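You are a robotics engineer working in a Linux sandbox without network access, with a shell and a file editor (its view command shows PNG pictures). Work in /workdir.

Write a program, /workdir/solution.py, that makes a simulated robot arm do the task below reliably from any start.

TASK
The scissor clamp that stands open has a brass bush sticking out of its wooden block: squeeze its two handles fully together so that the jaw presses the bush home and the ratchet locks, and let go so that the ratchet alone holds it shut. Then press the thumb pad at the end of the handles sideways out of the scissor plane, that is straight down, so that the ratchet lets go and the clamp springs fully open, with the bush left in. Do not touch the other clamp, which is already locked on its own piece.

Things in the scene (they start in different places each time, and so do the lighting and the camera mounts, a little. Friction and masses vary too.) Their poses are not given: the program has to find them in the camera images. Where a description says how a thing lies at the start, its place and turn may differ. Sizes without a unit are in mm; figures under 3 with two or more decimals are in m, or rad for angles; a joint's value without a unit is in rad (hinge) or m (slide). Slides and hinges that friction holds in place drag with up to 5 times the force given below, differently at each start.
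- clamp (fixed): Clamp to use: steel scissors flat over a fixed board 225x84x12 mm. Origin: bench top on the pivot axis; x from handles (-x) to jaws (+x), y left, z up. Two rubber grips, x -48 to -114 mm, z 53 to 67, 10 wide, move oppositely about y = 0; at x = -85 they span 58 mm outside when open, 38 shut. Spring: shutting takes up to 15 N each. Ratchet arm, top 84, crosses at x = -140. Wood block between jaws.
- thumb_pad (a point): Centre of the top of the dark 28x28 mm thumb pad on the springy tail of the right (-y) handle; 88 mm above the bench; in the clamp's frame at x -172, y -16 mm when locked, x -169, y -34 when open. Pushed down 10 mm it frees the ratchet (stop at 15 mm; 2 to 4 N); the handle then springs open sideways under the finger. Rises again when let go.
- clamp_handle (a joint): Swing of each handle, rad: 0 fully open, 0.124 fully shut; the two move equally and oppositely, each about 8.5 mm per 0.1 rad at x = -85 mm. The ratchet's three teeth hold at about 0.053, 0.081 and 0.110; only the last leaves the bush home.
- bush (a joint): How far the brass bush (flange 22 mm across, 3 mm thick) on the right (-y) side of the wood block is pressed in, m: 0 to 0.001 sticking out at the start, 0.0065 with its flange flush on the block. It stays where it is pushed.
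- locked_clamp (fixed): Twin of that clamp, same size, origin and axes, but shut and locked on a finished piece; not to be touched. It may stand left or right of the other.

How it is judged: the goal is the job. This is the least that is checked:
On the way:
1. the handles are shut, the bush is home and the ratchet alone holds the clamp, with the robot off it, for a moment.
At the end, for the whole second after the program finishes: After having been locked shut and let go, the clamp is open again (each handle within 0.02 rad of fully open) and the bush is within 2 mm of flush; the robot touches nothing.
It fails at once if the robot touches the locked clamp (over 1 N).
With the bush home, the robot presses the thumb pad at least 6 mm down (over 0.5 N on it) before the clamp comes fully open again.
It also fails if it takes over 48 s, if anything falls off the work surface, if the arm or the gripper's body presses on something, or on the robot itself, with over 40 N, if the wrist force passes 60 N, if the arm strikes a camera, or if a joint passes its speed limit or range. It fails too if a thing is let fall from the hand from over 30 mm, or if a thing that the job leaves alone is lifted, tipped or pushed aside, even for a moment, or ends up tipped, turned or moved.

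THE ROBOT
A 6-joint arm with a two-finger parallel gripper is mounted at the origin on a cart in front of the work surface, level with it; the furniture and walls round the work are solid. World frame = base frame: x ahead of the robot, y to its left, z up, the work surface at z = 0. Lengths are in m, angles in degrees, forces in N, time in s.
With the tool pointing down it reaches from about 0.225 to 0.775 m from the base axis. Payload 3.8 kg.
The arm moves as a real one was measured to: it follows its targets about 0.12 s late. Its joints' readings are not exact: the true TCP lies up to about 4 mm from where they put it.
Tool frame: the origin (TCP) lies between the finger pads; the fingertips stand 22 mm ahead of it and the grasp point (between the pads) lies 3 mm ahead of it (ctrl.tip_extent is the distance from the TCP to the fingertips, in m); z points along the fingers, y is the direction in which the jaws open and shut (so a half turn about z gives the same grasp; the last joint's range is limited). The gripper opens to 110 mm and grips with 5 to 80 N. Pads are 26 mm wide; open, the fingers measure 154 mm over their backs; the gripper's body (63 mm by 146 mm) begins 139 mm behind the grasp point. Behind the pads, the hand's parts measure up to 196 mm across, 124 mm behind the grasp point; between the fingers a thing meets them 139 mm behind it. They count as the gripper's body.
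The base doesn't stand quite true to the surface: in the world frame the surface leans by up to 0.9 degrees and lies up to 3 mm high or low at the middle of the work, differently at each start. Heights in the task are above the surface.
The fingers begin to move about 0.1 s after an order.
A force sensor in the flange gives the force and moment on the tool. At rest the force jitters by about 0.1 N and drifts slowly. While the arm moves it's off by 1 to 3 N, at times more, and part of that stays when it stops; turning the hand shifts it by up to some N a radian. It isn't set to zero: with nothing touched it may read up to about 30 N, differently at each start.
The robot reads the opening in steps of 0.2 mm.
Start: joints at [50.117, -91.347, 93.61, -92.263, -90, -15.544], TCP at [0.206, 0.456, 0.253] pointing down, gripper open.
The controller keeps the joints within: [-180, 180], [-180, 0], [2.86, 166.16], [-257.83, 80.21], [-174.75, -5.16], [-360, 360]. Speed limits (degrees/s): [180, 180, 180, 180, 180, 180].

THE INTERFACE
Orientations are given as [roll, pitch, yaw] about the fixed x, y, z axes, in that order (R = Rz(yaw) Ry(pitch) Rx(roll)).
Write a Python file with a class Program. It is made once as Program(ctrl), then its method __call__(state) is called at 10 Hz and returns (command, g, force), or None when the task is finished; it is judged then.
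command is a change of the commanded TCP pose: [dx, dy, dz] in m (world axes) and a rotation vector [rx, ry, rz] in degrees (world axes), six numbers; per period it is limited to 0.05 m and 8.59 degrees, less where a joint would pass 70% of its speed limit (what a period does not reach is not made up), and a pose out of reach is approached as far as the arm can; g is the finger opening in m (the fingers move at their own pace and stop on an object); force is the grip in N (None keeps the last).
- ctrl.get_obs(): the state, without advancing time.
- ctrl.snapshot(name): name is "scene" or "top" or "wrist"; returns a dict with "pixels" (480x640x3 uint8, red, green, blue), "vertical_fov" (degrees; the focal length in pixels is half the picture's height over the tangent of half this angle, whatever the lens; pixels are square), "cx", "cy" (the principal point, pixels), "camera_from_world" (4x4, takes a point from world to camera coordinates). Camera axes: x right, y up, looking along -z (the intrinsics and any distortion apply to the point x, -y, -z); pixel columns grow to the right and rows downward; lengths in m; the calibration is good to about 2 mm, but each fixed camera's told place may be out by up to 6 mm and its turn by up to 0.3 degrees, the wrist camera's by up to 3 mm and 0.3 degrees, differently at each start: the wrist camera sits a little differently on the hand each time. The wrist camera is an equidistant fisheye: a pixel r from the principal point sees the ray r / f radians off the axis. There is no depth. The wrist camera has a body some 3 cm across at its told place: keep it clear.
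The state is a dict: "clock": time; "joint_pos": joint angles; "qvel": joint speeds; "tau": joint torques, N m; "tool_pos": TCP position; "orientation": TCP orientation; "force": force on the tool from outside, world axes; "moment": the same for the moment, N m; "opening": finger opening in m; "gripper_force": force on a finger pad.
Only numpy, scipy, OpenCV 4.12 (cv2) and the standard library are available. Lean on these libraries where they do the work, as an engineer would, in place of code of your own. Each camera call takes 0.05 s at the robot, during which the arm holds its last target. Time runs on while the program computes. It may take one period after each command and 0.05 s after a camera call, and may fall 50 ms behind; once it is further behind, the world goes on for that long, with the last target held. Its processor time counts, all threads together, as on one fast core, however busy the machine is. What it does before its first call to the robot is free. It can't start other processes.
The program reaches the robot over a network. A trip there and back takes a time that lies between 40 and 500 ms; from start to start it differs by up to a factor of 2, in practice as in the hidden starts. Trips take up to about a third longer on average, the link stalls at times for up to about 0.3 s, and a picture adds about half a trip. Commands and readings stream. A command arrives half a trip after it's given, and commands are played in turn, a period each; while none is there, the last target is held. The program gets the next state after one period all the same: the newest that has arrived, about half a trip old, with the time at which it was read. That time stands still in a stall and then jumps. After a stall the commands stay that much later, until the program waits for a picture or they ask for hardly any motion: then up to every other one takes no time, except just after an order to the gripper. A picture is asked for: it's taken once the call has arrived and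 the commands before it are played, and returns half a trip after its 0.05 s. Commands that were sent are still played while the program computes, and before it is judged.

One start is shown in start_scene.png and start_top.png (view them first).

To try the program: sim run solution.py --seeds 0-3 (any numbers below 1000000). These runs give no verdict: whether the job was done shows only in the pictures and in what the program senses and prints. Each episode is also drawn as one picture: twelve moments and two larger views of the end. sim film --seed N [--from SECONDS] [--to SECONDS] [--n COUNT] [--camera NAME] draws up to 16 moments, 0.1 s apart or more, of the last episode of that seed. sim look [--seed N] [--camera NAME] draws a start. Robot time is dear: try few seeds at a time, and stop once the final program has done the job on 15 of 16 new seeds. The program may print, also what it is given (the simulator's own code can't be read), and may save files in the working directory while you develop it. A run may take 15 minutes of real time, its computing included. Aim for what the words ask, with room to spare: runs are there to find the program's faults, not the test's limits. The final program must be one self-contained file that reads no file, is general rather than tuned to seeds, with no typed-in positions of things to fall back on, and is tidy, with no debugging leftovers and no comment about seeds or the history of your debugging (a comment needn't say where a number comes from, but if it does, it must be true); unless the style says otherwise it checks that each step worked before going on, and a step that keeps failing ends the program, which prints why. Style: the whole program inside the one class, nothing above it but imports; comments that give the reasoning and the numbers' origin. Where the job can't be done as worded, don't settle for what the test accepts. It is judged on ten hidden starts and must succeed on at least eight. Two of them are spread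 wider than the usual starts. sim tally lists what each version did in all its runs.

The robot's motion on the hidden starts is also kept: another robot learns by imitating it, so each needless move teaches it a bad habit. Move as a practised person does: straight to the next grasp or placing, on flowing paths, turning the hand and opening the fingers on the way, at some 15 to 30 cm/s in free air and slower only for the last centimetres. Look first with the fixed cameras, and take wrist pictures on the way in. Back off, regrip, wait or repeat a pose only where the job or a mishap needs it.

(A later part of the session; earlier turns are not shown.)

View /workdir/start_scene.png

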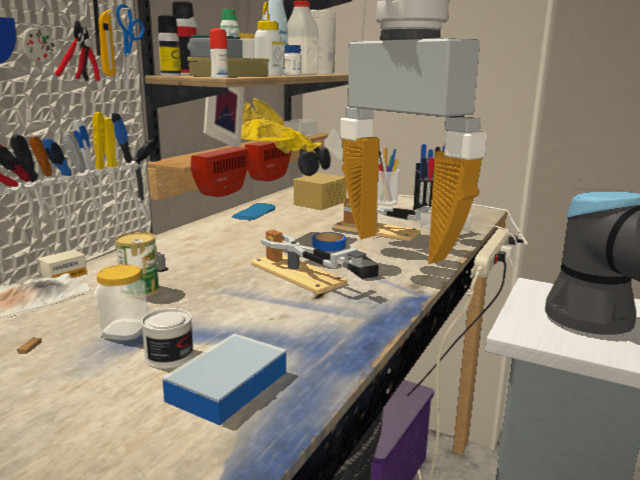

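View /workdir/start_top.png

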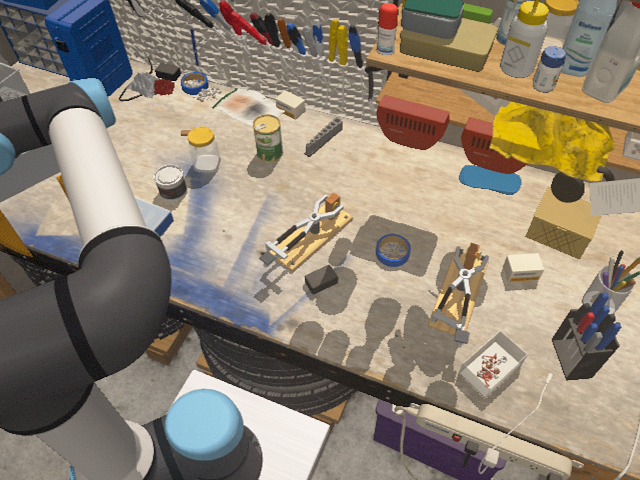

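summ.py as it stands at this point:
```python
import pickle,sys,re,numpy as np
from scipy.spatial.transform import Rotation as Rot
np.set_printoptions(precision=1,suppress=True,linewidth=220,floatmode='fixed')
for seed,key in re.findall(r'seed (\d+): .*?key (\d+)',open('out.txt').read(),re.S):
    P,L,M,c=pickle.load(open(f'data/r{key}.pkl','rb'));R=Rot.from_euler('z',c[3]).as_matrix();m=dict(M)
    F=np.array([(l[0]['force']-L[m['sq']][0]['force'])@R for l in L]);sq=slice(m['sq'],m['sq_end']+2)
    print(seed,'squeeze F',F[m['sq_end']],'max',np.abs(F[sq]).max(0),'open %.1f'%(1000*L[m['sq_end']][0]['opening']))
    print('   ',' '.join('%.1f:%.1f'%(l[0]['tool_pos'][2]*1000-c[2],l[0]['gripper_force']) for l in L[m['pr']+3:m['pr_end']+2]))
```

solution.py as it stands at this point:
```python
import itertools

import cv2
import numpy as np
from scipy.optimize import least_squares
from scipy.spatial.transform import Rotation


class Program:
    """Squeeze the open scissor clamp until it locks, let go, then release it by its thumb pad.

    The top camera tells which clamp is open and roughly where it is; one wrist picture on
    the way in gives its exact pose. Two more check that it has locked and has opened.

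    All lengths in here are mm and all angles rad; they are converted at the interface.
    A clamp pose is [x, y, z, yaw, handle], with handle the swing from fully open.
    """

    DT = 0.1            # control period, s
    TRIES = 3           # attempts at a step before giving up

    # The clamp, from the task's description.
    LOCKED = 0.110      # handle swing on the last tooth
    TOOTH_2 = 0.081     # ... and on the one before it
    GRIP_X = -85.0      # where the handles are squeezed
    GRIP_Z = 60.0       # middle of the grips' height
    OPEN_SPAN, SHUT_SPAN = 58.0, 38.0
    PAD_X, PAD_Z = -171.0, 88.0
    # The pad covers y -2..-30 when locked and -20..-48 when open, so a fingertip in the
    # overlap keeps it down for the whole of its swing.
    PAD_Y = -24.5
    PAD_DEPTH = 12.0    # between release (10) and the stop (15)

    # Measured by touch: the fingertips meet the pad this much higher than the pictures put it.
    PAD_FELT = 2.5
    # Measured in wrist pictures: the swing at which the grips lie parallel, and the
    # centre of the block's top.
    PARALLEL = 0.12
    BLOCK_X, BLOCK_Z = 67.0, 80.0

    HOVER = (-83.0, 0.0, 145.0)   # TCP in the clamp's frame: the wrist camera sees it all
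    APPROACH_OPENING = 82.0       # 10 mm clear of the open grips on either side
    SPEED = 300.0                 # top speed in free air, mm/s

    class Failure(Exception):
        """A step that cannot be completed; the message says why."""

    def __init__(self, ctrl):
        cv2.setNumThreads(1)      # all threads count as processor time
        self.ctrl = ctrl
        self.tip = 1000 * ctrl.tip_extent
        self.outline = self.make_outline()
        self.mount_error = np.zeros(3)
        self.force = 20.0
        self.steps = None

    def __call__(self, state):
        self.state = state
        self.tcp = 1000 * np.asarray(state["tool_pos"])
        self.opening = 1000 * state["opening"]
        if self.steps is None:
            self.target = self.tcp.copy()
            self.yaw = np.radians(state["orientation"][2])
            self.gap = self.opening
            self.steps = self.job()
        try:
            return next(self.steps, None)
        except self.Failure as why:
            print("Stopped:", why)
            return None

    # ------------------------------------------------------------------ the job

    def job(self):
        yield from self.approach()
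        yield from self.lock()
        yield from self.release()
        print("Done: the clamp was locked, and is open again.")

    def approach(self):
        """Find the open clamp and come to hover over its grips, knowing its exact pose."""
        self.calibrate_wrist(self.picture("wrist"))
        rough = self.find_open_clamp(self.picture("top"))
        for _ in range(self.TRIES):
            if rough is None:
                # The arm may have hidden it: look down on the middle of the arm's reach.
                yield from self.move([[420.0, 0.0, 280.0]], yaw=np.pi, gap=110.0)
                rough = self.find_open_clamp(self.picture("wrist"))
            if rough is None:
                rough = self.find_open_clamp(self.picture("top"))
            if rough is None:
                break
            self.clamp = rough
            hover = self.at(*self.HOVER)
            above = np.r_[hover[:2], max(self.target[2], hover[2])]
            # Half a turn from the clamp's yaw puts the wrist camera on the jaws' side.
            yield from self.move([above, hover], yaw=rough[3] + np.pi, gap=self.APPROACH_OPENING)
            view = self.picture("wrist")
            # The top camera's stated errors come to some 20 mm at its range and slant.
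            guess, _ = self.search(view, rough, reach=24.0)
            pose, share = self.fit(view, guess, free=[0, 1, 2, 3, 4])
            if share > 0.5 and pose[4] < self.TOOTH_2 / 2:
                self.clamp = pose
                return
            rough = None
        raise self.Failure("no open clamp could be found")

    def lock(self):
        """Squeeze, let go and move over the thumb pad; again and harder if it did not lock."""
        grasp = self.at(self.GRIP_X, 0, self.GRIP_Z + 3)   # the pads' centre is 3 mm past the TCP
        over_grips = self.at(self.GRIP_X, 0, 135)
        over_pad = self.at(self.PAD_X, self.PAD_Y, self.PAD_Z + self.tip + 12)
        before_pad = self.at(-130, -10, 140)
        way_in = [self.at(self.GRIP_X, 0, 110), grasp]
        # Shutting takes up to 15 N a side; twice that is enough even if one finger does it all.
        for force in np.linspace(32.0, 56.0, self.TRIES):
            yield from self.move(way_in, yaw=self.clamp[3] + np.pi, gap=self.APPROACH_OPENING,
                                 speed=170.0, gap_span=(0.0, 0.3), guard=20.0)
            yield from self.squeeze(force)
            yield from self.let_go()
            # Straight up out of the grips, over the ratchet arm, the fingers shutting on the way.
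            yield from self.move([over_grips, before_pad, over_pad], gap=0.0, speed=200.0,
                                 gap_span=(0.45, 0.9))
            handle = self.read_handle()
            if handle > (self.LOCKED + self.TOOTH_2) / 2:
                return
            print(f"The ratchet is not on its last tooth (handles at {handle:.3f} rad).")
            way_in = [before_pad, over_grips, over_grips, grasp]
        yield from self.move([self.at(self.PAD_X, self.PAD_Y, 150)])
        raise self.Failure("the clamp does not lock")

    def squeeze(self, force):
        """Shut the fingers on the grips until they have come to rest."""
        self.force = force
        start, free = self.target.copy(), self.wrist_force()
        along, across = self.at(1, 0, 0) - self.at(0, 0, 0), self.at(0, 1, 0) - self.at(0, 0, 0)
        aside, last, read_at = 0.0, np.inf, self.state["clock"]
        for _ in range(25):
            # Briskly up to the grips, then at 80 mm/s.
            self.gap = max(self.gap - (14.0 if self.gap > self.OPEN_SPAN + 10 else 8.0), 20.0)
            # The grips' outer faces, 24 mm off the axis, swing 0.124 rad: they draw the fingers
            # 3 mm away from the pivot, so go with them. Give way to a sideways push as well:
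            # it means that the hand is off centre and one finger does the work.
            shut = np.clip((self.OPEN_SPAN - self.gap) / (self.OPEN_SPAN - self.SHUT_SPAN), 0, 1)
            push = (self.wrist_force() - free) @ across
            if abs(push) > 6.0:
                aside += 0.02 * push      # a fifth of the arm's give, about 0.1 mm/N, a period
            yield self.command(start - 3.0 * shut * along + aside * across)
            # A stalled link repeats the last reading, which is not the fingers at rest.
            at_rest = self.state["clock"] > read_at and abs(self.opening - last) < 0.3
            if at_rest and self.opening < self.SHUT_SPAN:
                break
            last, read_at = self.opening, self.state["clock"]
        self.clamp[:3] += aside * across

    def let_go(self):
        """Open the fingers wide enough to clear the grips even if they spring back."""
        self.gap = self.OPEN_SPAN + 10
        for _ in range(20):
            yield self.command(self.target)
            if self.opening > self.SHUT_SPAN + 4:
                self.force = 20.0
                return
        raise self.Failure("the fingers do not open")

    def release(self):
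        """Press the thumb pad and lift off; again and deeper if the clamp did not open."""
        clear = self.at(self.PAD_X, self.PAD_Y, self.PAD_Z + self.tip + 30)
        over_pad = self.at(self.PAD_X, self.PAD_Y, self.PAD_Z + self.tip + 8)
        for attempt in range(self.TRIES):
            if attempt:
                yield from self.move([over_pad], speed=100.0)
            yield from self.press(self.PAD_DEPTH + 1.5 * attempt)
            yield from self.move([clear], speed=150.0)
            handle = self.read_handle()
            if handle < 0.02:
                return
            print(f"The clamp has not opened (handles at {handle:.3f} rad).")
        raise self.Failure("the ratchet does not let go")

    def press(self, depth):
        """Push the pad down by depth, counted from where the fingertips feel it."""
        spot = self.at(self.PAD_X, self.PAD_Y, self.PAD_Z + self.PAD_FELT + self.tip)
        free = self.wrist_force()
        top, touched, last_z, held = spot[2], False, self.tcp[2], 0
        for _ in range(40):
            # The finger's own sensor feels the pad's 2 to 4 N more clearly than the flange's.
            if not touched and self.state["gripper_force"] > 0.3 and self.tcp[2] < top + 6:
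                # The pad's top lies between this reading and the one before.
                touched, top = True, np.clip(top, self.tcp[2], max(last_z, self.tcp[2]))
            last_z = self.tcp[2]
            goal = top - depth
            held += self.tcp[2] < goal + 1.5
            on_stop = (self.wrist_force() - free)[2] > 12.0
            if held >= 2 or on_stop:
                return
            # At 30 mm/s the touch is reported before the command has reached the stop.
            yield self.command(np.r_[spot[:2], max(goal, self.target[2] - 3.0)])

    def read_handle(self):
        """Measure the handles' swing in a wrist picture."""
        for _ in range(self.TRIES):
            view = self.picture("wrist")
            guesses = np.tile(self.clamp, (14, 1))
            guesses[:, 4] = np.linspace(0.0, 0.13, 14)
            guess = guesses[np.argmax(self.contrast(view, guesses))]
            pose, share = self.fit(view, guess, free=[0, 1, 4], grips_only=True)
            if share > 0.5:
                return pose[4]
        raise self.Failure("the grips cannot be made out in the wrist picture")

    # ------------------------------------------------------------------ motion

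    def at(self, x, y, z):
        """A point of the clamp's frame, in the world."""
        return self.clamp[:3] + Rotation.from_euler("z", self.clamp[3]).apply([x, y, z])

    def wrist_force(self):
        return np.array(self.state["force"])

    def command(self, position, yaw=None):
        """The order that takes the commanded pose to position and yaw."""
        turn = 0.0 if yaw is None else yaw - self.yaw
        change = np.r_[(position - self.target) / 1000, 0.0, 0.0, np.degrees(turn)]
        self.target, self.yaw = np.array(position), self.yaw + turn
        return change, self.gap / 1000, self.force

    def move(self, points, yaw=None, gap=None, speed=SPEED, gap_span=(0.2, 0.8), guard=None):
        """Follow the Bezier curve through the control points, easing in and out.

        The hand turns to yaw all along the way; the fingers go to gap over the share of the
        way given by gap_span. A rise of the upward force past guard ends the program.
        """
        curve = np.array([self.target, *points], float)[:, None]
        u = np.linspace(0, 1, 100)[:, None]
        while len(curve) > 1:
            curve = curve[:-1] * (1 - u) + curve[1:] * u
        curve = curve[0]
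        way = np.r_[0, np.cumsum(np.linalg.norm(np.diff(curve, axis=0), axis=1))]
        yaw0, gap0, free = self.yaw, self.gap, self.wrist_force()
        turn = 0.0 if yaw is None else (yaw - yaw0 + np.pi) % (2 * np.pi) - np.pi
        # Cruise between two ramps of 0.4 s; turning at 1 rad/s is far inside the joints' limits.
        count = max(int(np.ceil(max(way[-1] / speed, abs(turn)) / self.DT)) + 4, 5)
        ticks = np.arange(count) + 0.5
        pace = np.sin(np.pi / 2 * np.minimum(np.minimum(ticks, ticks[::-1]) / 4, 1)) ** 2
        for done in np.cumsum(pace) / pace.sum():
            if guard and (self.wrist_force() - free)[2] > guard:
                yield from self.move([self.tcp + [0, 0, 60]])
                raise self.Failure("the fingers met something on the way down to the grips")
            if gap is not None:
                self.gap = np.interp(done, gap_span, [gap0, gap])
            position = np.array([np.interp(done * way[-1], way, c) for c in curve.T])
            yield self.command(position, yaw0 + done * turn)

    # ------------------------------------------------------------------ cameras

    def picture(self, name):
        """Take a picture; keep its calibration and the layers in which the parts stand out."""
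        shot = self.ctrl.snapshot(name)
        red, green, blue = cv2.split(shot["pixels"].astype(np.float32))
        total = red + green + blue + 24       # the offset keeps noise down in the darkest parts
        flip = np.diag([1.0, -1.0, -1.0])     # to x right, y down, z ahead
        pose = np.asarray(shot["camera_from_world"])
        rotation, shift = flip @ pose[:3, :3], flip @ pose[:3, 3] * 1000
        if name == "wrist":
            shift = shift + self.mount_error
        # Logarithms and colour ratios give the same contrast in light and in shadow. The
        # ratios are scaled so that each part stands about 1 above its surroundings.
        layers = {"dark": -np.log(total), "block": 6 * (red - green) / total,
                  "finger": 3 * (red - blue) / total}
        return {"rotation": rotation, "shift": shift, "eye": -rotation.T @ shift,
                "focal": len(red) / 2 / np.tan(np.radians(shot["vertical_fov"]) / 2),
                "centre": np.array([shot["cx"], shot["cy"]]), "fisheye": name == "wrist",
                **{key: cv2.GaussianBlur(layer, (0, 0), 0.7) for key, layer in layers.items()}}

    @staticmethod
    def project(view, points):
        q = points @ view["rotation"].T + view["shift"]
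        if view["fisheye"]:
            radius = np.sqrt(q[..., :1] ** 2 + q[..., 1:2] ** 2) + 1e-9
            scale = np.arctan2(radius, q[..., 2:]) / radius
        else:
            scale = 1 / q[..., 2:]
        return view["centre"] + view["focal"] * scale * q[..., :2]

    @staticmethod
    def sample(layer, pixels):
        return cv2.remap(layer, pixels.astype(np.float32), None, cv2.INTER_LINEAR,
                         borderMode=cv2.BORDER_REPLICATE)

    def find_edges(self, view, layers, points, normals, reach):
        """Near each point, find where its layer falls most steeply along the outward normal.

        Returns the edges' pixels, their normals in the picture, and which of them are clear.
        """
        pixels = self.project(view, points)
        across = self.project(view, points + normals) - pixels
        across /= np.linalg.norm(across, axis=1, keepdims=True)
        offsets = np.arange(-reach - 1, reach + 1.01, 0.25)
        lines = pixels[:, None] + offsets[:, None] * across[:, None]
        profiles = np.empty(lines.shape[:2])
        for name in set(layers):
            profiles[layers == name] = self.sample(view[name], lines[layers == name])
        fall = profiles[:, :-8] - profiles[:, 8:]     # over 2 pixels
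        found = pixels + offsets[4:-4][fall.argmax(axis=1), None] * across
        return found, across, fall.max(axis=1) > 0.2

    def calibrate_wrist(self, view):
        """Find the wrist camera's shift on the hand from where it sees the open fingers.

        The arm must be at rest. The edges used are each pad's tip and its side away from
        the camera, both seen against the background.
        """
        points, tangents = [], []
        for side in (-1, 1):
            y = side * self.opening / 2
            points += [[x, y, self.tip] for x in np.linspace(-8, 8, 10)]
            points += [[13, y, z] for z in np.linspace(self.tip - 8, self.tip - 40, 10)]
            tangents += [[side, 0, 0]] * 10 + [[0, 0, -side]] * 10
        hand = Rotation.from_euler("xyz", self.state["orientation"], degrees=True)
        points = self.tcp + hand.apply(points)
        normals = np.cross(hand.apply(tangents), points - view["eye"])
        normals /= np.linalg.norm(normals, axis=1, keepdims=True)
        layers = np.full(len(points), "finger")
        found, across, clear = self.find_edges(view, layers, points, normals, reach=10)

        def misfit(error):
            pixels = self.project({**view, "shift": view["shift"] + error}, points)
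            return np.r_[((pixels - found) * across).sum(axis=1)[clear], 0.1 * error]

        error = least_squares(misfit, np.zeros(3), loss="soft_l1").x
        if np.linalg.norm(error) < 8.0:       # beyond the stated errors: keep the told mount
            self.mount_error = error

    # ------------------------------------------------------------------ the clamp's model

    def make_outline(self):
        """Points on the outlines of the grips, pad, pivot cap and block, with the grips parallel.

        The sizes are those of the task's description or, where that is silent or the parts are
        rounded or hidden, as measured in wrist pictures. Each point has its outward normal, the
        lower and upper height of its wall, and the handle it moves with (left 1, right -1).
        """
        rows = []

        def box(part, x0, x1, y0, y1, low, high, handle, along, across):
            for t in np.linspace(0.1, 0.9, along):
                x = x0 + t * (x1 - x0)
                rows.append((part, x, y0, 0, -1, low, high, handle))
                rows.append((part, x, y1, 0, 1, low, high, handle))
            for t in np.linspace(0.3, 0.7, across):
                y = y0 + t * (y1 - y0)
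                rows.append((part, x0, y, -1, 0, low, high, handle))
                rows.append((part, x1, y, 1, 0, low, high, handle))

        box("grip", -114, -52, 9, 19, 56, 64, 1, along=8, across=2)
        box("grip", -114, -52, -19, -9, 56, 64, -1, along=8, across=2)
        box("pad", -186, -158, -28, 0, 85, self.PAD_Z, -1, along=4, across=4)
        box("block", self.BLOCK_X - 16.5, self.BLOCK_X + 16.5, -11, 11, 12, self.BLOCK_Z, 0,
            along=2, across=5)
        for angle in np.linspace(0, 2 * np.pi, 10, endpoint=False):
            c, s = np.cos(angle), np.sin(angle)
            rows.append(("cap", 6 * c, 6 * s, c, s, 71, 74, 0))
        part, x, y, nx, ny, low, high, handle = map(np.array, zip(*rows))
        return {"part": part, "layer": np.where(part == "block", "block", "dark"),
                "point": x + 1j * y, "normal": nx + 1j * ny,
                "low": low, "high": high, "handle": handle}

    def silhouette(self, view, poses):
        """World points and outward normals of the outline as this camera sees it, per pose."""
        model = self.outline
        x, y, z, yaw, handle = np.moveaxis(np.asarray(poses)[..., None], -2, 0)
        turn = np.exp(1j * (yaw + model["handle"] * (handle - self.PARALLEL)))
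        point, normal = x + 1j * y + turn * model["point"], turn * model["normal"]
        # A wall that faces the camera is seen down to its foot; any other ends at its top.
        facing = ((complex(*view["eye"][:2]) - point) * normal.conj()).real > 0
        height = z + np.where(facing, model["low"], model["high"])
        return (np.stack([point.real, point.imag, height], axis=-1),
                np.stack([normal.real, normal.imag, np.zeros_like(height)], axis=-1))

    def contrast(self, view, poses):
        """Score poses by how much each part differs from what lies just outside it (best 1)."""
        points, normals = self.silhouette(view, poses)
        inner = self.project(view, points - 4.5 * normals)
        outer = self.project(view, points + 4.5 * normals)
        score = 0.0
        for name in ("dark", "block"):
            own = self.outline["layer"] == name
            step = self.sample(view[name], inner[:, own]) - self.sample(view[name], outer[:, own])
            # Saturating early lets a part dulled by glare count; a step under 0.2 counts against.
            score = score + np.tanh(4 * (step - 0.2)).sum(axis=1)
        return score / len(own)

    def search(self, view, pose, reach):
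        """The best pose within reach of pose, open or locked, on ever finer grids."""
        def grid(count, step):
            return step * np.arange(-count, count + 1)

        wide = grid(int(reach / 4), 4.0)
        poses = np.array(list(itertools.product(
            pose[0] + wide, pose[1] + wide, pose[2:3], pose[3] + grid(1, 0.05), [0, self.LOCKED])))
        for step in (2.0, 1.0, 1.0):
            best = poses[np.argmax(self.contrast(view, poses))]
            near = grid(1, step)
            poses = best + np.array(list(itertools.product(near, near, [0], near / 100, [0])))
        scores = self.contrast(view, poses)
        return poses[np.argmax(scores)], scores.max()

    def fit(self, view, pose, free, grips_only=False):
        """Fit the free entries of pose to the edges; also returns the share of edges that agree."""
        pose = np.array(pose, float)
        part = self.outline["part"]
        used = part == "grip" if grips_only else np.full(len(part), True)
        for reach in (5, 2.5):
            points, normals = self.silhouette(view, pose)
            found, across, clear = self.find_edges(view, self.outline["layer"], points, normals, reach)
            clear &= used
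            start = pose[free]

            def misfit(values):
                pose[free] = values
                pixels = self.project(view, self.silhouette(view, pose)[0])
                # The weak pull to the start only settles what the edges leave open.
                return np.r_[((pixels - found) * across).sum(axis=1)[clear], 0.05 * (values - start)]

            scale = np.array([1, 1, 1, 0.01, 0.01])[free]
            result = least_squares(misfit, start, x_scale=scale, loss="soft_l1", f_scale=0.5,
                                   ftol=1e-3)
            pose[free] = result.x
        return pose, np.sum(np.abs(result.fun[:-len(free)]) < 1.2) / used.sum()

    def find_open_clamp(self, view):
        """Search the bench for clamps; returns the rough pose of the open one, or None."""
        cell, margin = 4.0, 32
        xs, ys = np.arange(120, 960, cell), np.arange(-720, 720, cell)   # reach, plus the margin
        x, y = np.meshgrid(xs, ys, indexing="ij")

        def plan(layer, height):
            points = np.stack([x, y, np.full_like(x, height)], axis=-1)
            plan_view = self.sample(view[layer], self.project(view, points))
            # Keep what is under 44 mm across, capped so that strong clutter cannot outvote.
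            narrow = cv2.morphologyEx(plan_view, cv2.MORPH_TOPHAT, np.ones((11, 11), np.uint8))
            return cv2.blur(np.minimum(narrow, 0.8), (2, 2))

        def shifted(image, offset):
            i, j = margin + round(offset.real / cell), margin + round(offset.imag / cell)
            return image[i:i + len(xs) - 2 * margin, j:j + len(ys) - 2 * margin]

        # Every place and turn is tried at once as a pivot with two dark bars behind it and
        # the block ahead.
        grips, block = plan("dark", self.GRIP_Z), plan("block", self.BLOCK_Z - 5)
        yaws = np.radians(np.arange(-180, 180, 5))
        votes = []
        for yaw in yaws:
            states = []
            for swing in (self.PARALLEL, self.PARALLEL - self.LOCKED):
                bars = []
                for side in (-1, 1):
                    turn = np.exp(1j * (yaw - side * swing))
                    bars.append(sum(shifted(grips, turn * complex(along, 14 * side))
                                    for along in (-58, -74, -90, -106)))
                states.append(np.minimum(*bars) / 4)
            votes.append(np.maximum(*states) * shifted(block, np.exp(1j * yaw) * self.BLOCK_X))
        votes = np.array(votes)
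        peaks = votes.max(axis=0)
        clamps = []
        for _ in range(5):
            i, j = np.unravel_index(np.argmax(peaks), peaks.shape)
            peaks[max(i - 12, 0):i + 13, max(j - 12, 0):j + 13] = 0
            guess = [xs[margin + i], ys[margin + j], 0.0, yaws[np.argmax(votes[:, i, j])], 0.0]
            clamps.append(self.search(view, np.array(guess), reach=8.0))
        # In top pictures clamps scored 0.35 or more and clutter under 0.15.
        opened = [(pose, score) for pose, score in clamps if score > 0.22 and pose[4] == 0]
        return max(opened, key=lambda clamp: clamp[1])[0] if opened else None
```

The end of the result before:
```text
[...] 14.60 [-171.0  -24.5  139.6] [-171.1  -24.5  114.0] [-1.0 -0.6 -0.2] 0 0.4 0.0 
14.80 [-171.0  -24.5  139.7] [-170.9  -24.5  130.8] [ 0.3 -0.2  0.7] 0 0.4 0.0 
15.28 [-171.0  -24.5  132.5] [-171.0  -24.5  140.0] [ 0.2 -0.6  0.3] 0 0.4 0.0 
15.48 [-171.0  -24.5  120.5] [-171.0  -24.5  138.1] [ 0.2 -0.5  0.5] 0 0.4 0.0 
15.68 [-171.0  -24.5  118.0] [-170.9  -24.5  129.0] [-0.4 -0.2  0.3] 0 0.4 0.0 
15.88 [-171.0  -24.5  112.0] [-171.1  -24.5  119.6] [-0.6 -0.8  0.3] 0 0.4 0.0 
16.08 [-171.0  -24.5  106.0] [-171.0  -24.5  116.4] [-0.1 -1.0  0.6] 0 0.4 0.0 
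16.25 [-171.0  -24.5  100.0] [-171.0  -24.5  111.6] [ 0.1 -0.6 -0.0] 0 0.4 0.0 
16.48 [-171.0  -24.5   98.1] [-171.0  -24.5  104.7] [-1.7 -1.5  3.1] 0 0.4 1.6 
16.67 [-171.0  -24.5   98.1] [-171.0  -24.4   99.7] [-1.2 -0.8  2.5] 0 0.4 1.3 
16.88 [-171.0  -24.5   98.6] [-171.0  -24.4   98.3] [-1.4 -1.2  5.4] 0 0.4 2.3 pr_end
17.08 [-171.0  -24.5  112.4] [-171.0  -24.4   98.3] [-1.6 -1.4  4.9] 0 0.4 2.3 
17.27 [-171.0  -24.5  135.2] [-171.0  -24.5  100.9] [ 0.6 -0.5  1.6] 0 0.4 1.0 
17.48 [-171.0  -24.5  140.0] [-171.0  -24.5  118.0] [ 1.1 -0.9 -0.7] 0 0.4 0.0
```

```bash
cd /workdir; sed -i 's/# At 30 mm\/s the touch is reported before the command has reached the stop./# Down at 30 mm\/s, and never past the goal: the readings come too late to brake on./' solution.py; cat solution.py tail.py > dev.py; sim run dev.py --seeds 138 > out.txt;  sim run dev.py --seeds 123 >> out.txt; sim run dev.py --seeds 150 >> out.txt; cat out.txt; python3 summ.py; sed -n 1,245p solution.py; awk 'length>101' solution.py
```

```text
seed 138: ran (9.35 s, 0.07 s of it while the program computed)
  peaks (forces smoothed over 0.04 s; joint_speed as a share of its limit): {'wrist_N': 4.29, 'joint_speed': 0.2}
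  printed:
    rough [580.0, 172.0, 0.0, 0.252, 0.0] mount [-4.4 -1.1 -0.3]
    t=2.4 fit [583.176, 179.736, -4.594, 0.237, -0.001] 0.90
    t=5.9 fit [585.714, 180.125, -4.594, 0.237, 0.108] 0.95
    t=7.8 fit [585.505, 180.174, -4.594, 0.237, -0.001] 0.95
    Done: the clamp was locked, and is open again.
    key 22070315
seed 138 drawn, picture: /workdir/pics/film_12_138.png
1 run
seed 123: ran (10.49 s, 0.13 s of it while the program computed)
  peaks (forces smoothed over 0.04 s; joint_speed as a share of its limit): {'wrist_N': 3.89, 'joint_speed': 0.26}
  printed:
    rough [571.0, -296.0, 0.0, -0.748, 0.0] mount [-0.7  0.9 -0.9]
    t=3.5 fit [569.13, -299.519, -1.241, -0.737, -0.002] 0.93
    t=6.9 fit [571.067, -300.88, -1.241, -0.737, 0.107] 0.95
    t=8.9 fit [571.141, -300.929, -1.241, -0.737, -0.0] 0.95
    Done: the clamp was locked, and is open again.
    key 21103076
seed 123 drawn, picture: /workdir/pics/film_13_123.png
1 run
seed 150: ran (9.85 s, 0.05 s of it while the program computed)
  peaks (forces smoothed over 0.04 s; joint_speed as a share of its limit): {'wrist_N': 3.88, 'joint_speed': 0.23}
  printed:
    rough [544.0, 288.0, 0.0, -0.192, 0.0] mount [-0.  -0.2  1.6]
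    t=2.3 fit [548.18, 304.124, -4.758, -0.176, -0.0] 0.89
    t=6.1 fit [550.06, 303.8, -4.758, -0.176, 0.108] 0.95
    t=8.2 fit [550.194, 303.831, -4.758, -0.176, 0.001] 0.95
    Done: the clamp was locked, and is open again.
    key 22149797
seed 150 drawn, picture: /workdir/pics/film_14_150.png
1 run
138 squeeze F [-0.6 -1.9  0.4] max [1.6 3.3 2.5] open 34.0
    119.2:0.0 116.3:0.0 113.1:0.0 110.1:1.4 107.1:1.6 104.9:1.7 101.8:1.1 100.8:1.2 100.6:1.3
123 squeeze F [-1.1 -0.8  2.1] max [3.3 2.3 3.4] open 34.0
    122.0:0.0 116.6:0.0 114.6:0.0 111.8:1.3 109.2:1.5 106.2:1.7 103.2:1.0 101.1:1.3 100.7:1.4 100.6:1.4
150 squeeze F [-0.6 -1.1  0.4] max [2.3 2.4 2.0] open 34.0
    120.4:0.0 117.7:0.0 115.6:0.0 112.1:0.6 109.2:1.4 106.5:1.5 103.3:1.5 101.4:1.1 100.8:1.2 100.7:1.2
import itertools

import cv2
import numpy as np
from scipy.optimize import least_squares
from scipy.spatial.transform import Rotation


class Program:
    """Squeeze the open scissor clamp until it locks, let go, then release it by its thumb pad.

    The top camera tells which clamp is open and roughly where it is; one wrist picture on
    the way in gives its exact pose. Two more check that it has locked and has opened.

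    All lengths in here are mm and all angles rad; they are converted at the interface.
    A clamp pose is [x, y, z, yaw, handle], with handle the swing from fully open.
    """

    DT = 0.1            # control period, s
    TRIES = 3           # attempts at a step before giving up

    # The clamp, from the task's description.
    LOCKED = 0.110      # handle swing on the last tooth
    TOOTH_2 = 0.081     # ... and on the one before it
    GRIP_X = -85.0      # where the handles are squeezed
    GRIP_Z = 60.0       # middle of the grips' height
    OPEN_SPAN, SHUT_SPAN = 58.0, 38.0
    PAD_X, PAD_Z = -171.0, 88.0
    # The pad covers y -2..-30 when locked and -20..-48 when open, so a fingertip in the
    # overlap keeps it down for the whole of its swing.
    PAD_Y = -24.5
    PAD_DEPTH = 12.0    # between release (10) and the stop (15)

    # Measured by touch: the fingertips meet the pad this much higher than the pictures put it.
    PAD_FELT = 2.5
    # Measured in wrist pictures: the swing at which the grips lie parallel, and the
    # centre of the block's top.
    PARALLEL = 0.12
    BLOCK_X, BLOCK_Z = 67.0, 80.0

    HOVER = (-83.0, 0.0, 145.0)   # TCP in the clamp's frame: the wrist camera sees it all
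    APPROACH_OPENING = 82.0       # 10 mm clear of the open grips on either side
    SPEED = 300.0                 # top speed in free air, mm/s

    class Failure(Exception):
        """A step that cannot be completed; the message says why."""

    def __init__(self, ctrl):
        cv2.setNumThreads(1)      # all threads count as processor time
        self.ctrl = ctrl
        self.tip = 1000 * ctrl.tip_extent
        self.outline = self.make_outline()
        self.mount_error = np.zeros(3)
        self.force = 20.0
        self.steps = None

    def __call__(self, state):
        self.state = state
        self.tcp = 1000 * np.asarray(state["tool_pos"])
        self.opening = 1000 * state["opening"]
        if self.steps is None:
            self.target = self.tcp.copy()
            self.yaw = np.radians(state["orientation"][2])
            self.gap = self.opening
            self.steps = self.job()
        try:
            return next(self.steps, None)
        except self.Failure as why:
            print("Stopped:", why)
            return None

    # ------------------------------------------------------------------ the job

    def job(self):
        yield from self.approach()
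        yield from self.lock()
        yield from self.release()
        print("Done: the clamp was locked, and is open again.")

    def approach(self):
        """Find the open clamp and come to hover over its grips, knowing its exact pose."""
        self.calibrate_wrist(self.picture("wrist"))
        rough = self.find_open_clamp(self.picture("top"))
        for _ in range(self.TRIES):
            if rough is None:
                # The arm may have hidden it: look down on the middle of the arm's reach.
                yield from self.move([[420.0, 0.0, 280.0]], yaw=np.pi, gap=110.0)
                rough = self.find_open_clamp(self.picture("wrist"))
            if rough is None:
                rough = self.find_open_clamp(self.picture("top"))
            if rough is None:
                break
            self.clamp = rough
            hover = self.at(*self.HOVER)
            above = np.r_[hover[:2], max(self.target[2], hover[2])]
            # Half a turn from the clamp's yaw puts the wrist camera on the jaws' side.
            yield from self.move([above, hover], yaw=rough[3] + np.pi, gap=self.APPROACH_OPENING)
            view = self.picture("wrist")
            # The top camera's stated errors come to some 20 mm at its range and slant.
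            guess, _ = self.search(view, rough, reach=24.0)
            pose, share = self.fit(view, guess, free=[0, 1, 2, 3, 4])
            if share > 0.5 and pose[4] < self.TOOTH_2 / 2:
                self.clamp = pose
                return
            rough = None
        raise self.Failure("no open clamp could be found")

    def lock(self):
        """Squeeze, let go and move over the thumb pad; again and harder if it did not lock."""
        grasp = self.at(self.GRIP_X, 0, self.GRIP_Z + 3)   # the pads' centre is 3 mm past the TCP
        over_grips = self.at(self.GRIP_X, 0, 135)
        over_pad = self.at(self.PAD_X, self.PAD_Y, self.PAD_Z + self.tip + 12)
        before_pad = self.at(-130, -10, 140)
        way_in = [self.at(self.GRIP_X, 0, 110), grasp]
        # Shutting takes up to 15 N a side; twice that is enough even if one finger does it all.
        for force in np.linspace(32.0, 56.0, self.TRIES):
            yield from self.move(way_in, yaw=self.clamp[3] + np.pi, gap=self.APPROACH_OPENING,
                                 speed=170.0, gap_span=(0.0, 0.3), guard=20.0)
            yield from self.squeeze(force)
            yield from self.let_go()
            # Straight up out of the grips, over the ratchet arm, the fingers shutting on the way.
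            yield from self.move([over_grips, before_pad, over_pad], gap=0.0, speed=200.0,
                                 gap_span=(0.45, 0.9))
            handle = self.read_handle()
            if handle > (self.LOCKED + self.TOOTH_2) / 2:
                return
            print(f"The ratchet is not on its last tooth (handles at {handle:.3f} rad).")
            way_in = [before_pad, over_grips, over_grips, grasp]
        yield from self.move([self.at(self.PAD_X, self.PAD_Y, 150)])
        raise self.Failure("the clamp does not lock")

    def squeeze(self, force):
        """Shut the fingers on the grips until they have come to rest."""
        self.force = force
        start, free = self.target.copy(), self.wrist_force()
        along, across = self.at(1, 0, 0) - self.at(0, 0, 0), self.at(0, 1, 0) - self.at(0, 0, 0)
        aside, last, read_at = 0.0, np.inf, self.state["clock"]
        for _ in range(25):
            # Briskly up to the grips, then at 80 mm/s.
            self.gap = max(self.gap - (14.0 if self.gap > self.OPEN_SPAN + 10 else 8.0), 20.0)
            # The grips' outer faces, 24 mm off the axis, swing 0.124 rad: they draw the fingers
            # 3 mm away from the pivot, so go with them. Give way to a sideways push as well:
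            # it means that the hand is off centre and one finger does the work.
            shut = np.clip((self.OPEN_SPAN - self.gap) / (self.OPEN_SPAN - self.SHUT_SPAN), 0, 1)
            push = (self.wrist_force() - free) @ across
            if abs(push) > 6.0:
                aside += 0.02 * push      # a fifth of the arm's give, about 0.1 mm/N, a period
            yield self.command(start - 3.0 * shut * along + aside * across)
            # A stalled link repeats the last reading, which is not the fingers at rest.
            at_rest = self.state["clock"] > read_at and abs(self.opening - last) < 0.3
            if at_rest and self.opening < self.SHUT_SPAN:
                break
            last, read_at = self.opening, self.state["clock"]
        self.clamp[:3] += aside * across

    def let_go(self):
        """Open the fingers wide enough to clear the grips even if they spring back."""
        self.gap = self.OPEN_SPAN + 10
        for _ in range(20):
            yield self.command(self.target)
            if self.opening > self.SHUT_SPAN + 4:
                self.force = 20.0
                return
        raise self.Failure("the fingers do not open")

    def release(self):
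        """Press the thumb pad and lift off; again and deeper if the clamp did not open."""
        clear = self.at(self.PAD_X, self.PAD_Y, self.PAD_Z + self.tip + 30)
        over_pad = self.at(self.PAD_X, self.PAD_Y, self.PAD_Z + self.tip + 8)
        for attempt in range(self.TRIES):
            if attempt:
                yield from self.move([over_pad], speed=100.0)
            yield from self.press(self.PAD_DEPTH + 1.5 * attempt)
            yield from self.move([clear], speed=150.0)
            handle = self.read_handle()
            if handle < 0.02:
                return
            print(f"The clamp has not opened (handles at {handle:.3f} rad).")
        raise self.Failure("the ratchet does not let go")

    def press(self, depth):
        """Push the pad down by depth, counted from where the fingertips feel it."""
        spot = self.at(self.PAD_X, self.PAD_Y, self.PAD_Z + self.PAD_FELT + self.tip)
        free = self.wrist_force()
        top, touched, last_z, held = spot[2], False, self.tcp[2], 0
        for _ in range(40):
            # The finger's own sensor feels the pad's 2 to 4 N more clearly than the flange's.
            if not touched and self.state["gripper_force"] > 0.3 and self.tcp[2] < top + 6:
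                # The pad's top lies between this reading and the one before.
                touched, top = True, np.clip(top, self.tcp[2], max(last_z, self.tcp[2]))
            last_z = self.tcp[2]
            goal = top - depth
            held += self.tcp[2] < goal + 1.5
            on_stop = (self.wrist_force() - free)[2] > 12.0
            if held >= 2 or on_stop:
                return
            # Down at 30 mm/s, and never past the goal: the readings come too late to brake on.
            yield self.command(np.r_[spot[:2], max(goal, self.target[2] - 3.0)])

    def read_handle(self):
        """Measure the handles' swing in a wrist picture."""
        for _ in range(self.TRIES):
            view = self.picture("wrist")
            guesses = np.tile(self.clamp, (14, 1))
            guesses[:, 4] = np.linspace(0.0, 0.13, 14)
            guess = guesses[np.argmax(self.contrast(view, guesses))]
            pose, share = self.fit(view, guess, free=[0, 1, 4], grips_only=True)
            if share > 0.5:
                return pose[4]
        raise self.Failure("the grips cannot be made out in the wrist picture")

    # ------------------------------------------------------------------ motion

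    def at(self, x, y, z):
        """A point of the clamp's frame, in the world."""
        return self.clamp[:3] + Rotation.from_euler("z", self.clamp[3]).apply([x, y, z])

    def wrist_force(self):
        return np.array(self.state["force"])

    def command(self, position, yaw=None):
        """The order that takes the commanded pose to position and yaw."""
        turn = 0.0 if yaw is None else yaw - self.yaw
        change = np.r_[(position - self.target) / 1000, 0.0, 0.0, np.degrees(turn)]
        self.target, self.yaw = np.array(position), self.yaw + turn
        return change, self.gap / 1000, self.force

    def move(self, points, yaw=None, gap=None, speed=SPEED, gap_span=(0.2, 0.8), guard=None):
        """Follow the Bezier curve through the control points, easing in and out.

        The hand turns to yaw all along the way; the fingers go to gap over the share of the
        way given by gap_span. A rise of the upward force past guard ends the program.
        """
        curve = np.array([self.target, *points], float)[:, None]
        u = np.linspace(0, 1, 100)[:, None]
        while len(curve) > 1:
            curve = curve[:-1] * (1 - u) + curve[1:] * u
        curve = curve[0]
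        way = np.r_[0, np.cumsum(np.linalg.norm(np.diff(curve, axis=0), axis=1))]
        yaw0, gap0, free = self.yaw, self.gap, self.wrist_force()
        turn = 0.0 if yaw is None else (yaw - yaw0 + np.pi) % (2 * np.pi) - np.pi
        # Cruise between two ramps of 0.4 s; turning at 1 rad/s is far inside the joints' limits.
        count = max(int(np.ceil(max(way[-1] / speed, abs(turn)) / self.DT)) + 4, 5)
        ticks = np.arange(count) + 0.5
        pace = np.sin(np.pi / 2 * np.minimum(np.minimum(ticks, ticks[::-1]) / 4, 1)) ** 2
            found, across, clear = self.find_edges(view, self.outline["layer"], points, normals, reach)
```

```bash
cd /workdir; python3 - <<'E'
s=open('solution.py').read()
for a,b in [('PAD_DEPTH = 12.0    # between','PAD_DEPTH = 12.5    # midway between'),('reach=24.0','reach=28.0'),
('''            found, across, clear = self.find_edges(view, self.outline["layer"], points, normals, reach)''','''            found, across, clear = self.find_edges(view, layers, points, normals, reach)'''),
('        part = self.outline["part"]\n','        part, layers = self.outline["part"], self.outline["layer"]\n')]:
    assert s.count(a)==1;s=s.replace(a,b)
open('solution.py','w').write(s)
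E
sim run solution.py --seeds 2000-2007 | tee f1.txt
```

```text
seed 2000: ran (10.34 s)
  peaks (forces smoothed over 0.04 s; joint_speed as a share of its limit): {'wrist_N': 3.6, 'joint_speed': 0.25}
  printed:
    Done: the clamp was locked, and is open again.
seed 2001: ran (10.66 s, 0.07 s of it while the program computed)
  peaks (forces smoothed over 0.04 s; joint_speed as a share of its limit): {'wrist_N': 3.63, 'joint_speed': 0.23}
  printed:
    Done: the clamp was locked, and is open again.
seed 2002: ran (10.33 s)
  peaks (forces smoothed over 0.04 s; joint_speed as a share of its limit): {'wrist_N': 3.84, 'joint_speed': 0.25}
  printed:
    Done: the clamp was locked, and is open again.
seed 2003: ran (10.74 s, 0.05 s of it while the program computed)
  peaks (forces smoothed over 0.04 s; joint_speed as a share of its limit): {'wrist_N': 3.65, 'joint_speed': 0.27}
  printed:
    Done: the clamp was locked, and is open again.
seed 2004: ran (10.97 s, 0.05 s of it while the program computed)
  peaks (forces smoothed over 0.04 s; joint_speed as a share of its limit): {'wrist_N': 3.88, 'joint_speed': 0.25}
  printed:
    Done: the clamp was locked, and is open again.
seed 2005: ran (9.67 s, 0.07 s of it while the program computed)
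  peaks (forces smoothed over 0.04 s; joint_speed as a share of its limit): {'wrist_N': 3.67, 'joint_speed': 0.2}
  printed:
    Done: the clamp was locked, and is open again.
seed 2006: ran (9.66 s)
  peaks (forces smoothed over 0.04 s; joint_speed as a share of its limit): {'wrist_N': 3.76, 'joint_speed': 0.21}
  printed:
    Done: the clamp was locked, and is open again.
seed 2007: ran (10.73 s, 0.09 s of it while the program computed)
  peaks (forces smoothed over 0.04 s; joint_speed as a share of its limit): {'wrist_N': 3.92, 'joint_speed': 0.29}
  printed:
    Done: the clamp was locked, and is open again.
seed 2000 drawn, picture: /workdir/pics/film_22_2000.png
seed 2001 drawn, picture: /workdir/pics/film_22_2001.png
seed 2002 drawn, picture: /workdir/pics/film_22_2002.png
seed 2003 drawn, picture: /workdir/pics/film_22_2003.png
seed 2004 drawn, picture: /workdir/pics/film_22_2004.png
seed 2005 drawn, picture: /workdir/pics/film_22_2005.png
seed 2006 drawn, picture: /workdir/pics/film_22_2006.png
seed 2007 drawn, picture: /workdir/pics/film_22_2007.png
8 run
```

```bash
cd /workdir; sim run solution.py --seeds 2008-2015 | tee f2.txt; python3 -c "
import cv2,numpy as np,glob
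F=sorted(glob.glob('pics/film_*_20[01][0-9].png'),key=lambda f:f[-8:])
I=[cv2.resize(cv2.imread(f)[675:935,190:390],None,fx=1.9,fy=1.5,interpolation=cv2.INTER_CUBIC) for f in F]
cv2.imwrite('m.png',np.vstack([np.hstack(I[i:i+4]) for i in range(0,16,4)]))"; sim film --seed 2009 --from 3.5 --to 8.0 --n 16 --camera wrist; sim tally
```

View /workdir/m.png

```text
seed 2008: ran (10.44 s)
  peaks (forces smoothed over 0.04 s; joint_speed as a share of its limit): {'wrist_N': 3.81, 'joint_speed': 0.28}
  printed:
    Done: the clamp was locked, and is open again.
seed 2009: ran (10.09 s, 0.06 s of it while the program computed)
  peaks (forces smoothed over 0.04 s; joint_speed as a share of its limit): {'wrist_N': 3.92, 'joint_speed': 0.2}
  printed:
    Done: the clamp was locked, and is open again.
seed 2010: ran (10.34 s, 0.11 s of it while the program computed)
  peaks (forces smoothed over 0.04 s; joint_speed as a share of its limit): {'wrist_N': 3.7, 'joint_speed': 0.2}
  printed:
    Done: the clamp was locked, and is open again.
seed 2011: ran (11.12 s, 0.06 s of it while the program computed)
  peaks (forces smoothed over 0.04 s; joint_speed as a share of its limit): {'wrist_N': 4.59, 'joint_speed': 0.28}
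  printed:
    Done: the clamp was locked, and is open again.
seed 2012: ran (9.65 s)
  peaks (forces smoothed over 0.04 s; joint_speed as a share of its limit): {'wrist_N': 4.35, 'joint_speed': 0.2}
  printed:
    Done: the clamp was locked, and is open again.
seed 2013: ran (10.34 s)
  peaks (forces smoothed over 0.04 s; joint_speed as a share of its limit): {'wrist_N': 5.29, 'joint_speed': 0.26}
  printed:
    Done: the clamp was locked, and is open again.
seed 2014: ran (9.75 s)
  peaks (forces smoothed over 0.04 s; joint_speed as a share of its limit): {'wrist_N': 3.93, 'joint_speed': 0.19}
  printed:
    Done: the clamp was locked, and is open again.
seed 2015: ran (10.18 s)
  peaks (forces smoothed over 0.04 s; joint_speed as a share of its limit): {'wrist_N': 5.63, 'joint_speed': 0.26}
  printed:
    Done: the clamp was locked, and is open again.
seed 2008 drawn, picture: /workdir/pics/film_30_2008.png
seed 2009 drawn, picture: /workdir/pics/film_30_2009.png
seed 2010 drawn, picture: /workdir/pics/film_30_2010.png
seed 2011 drawn, picture: /workdir/pics/film_30_2011.png
seed 2012 drawn, picture: /workdir/pics/film_30_2012.png
seed 2013 drawn, picture: /workdir/pics/film_30_2013.png
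seed 2014 drawn, picture: /workdir/pics/film_30_2014.png
seed 2015 drawn, picture: /workdir/pics/film_30_2015.png
8 run
picture: /workdir/pics/part_1_2009.png
version 1, grab.py: 2 runs, on seeds 0-1; peak wrist force 0 N, highest fall 0 mm, largest shift of a thing to be left alone 0 mm
version 2, ex1.py: 1 runs, on seeds 0; peak wrist force 18 N, highest fall 0 mm, largest shift of a thing to be left alone 0 mm
version 3, dev.py: 7 runs, on seeds 0-6; peak wrist force 7 N, highest fall 0 mm, largest shift of a thing to be left alone 0 mm
version 4, devf.py: 1 runs, on seeds 146; peak wrist force 15 N, highest fall 0 mm, largest shift of a thing to be left alone 0 mm
version 5, dev.py: 3 runs, on seeds 123,138,150; peak wrist force 4 N, highest fall 0 mm, largest shift of a thing to be left alone 0 mm
version 6, solution.py as it stands: 16 runs, on seeds 2000-2015; peak wrist force 6 N, highest fall 0 mm, largest shift of a thing to be left alone 0 mm
```

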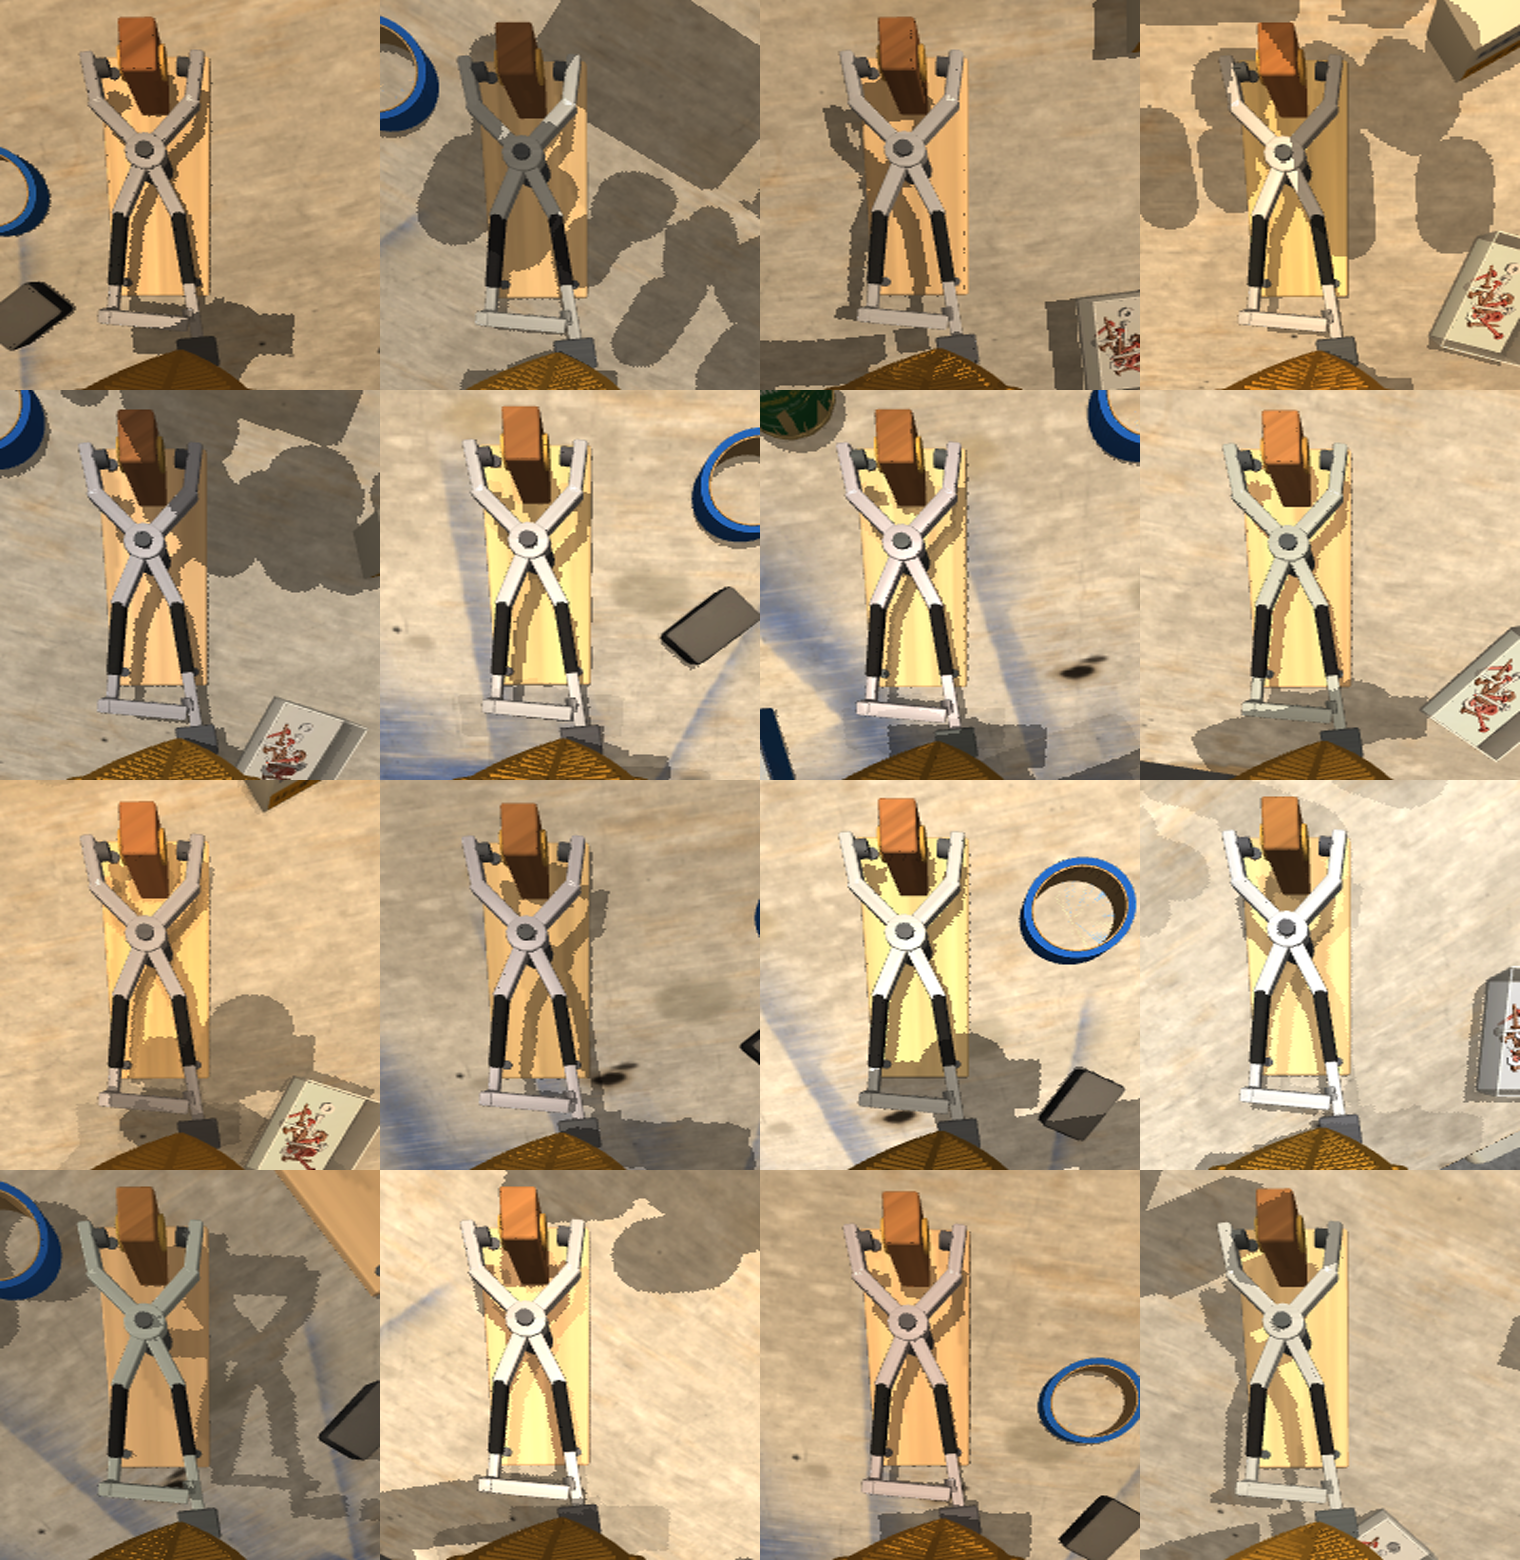

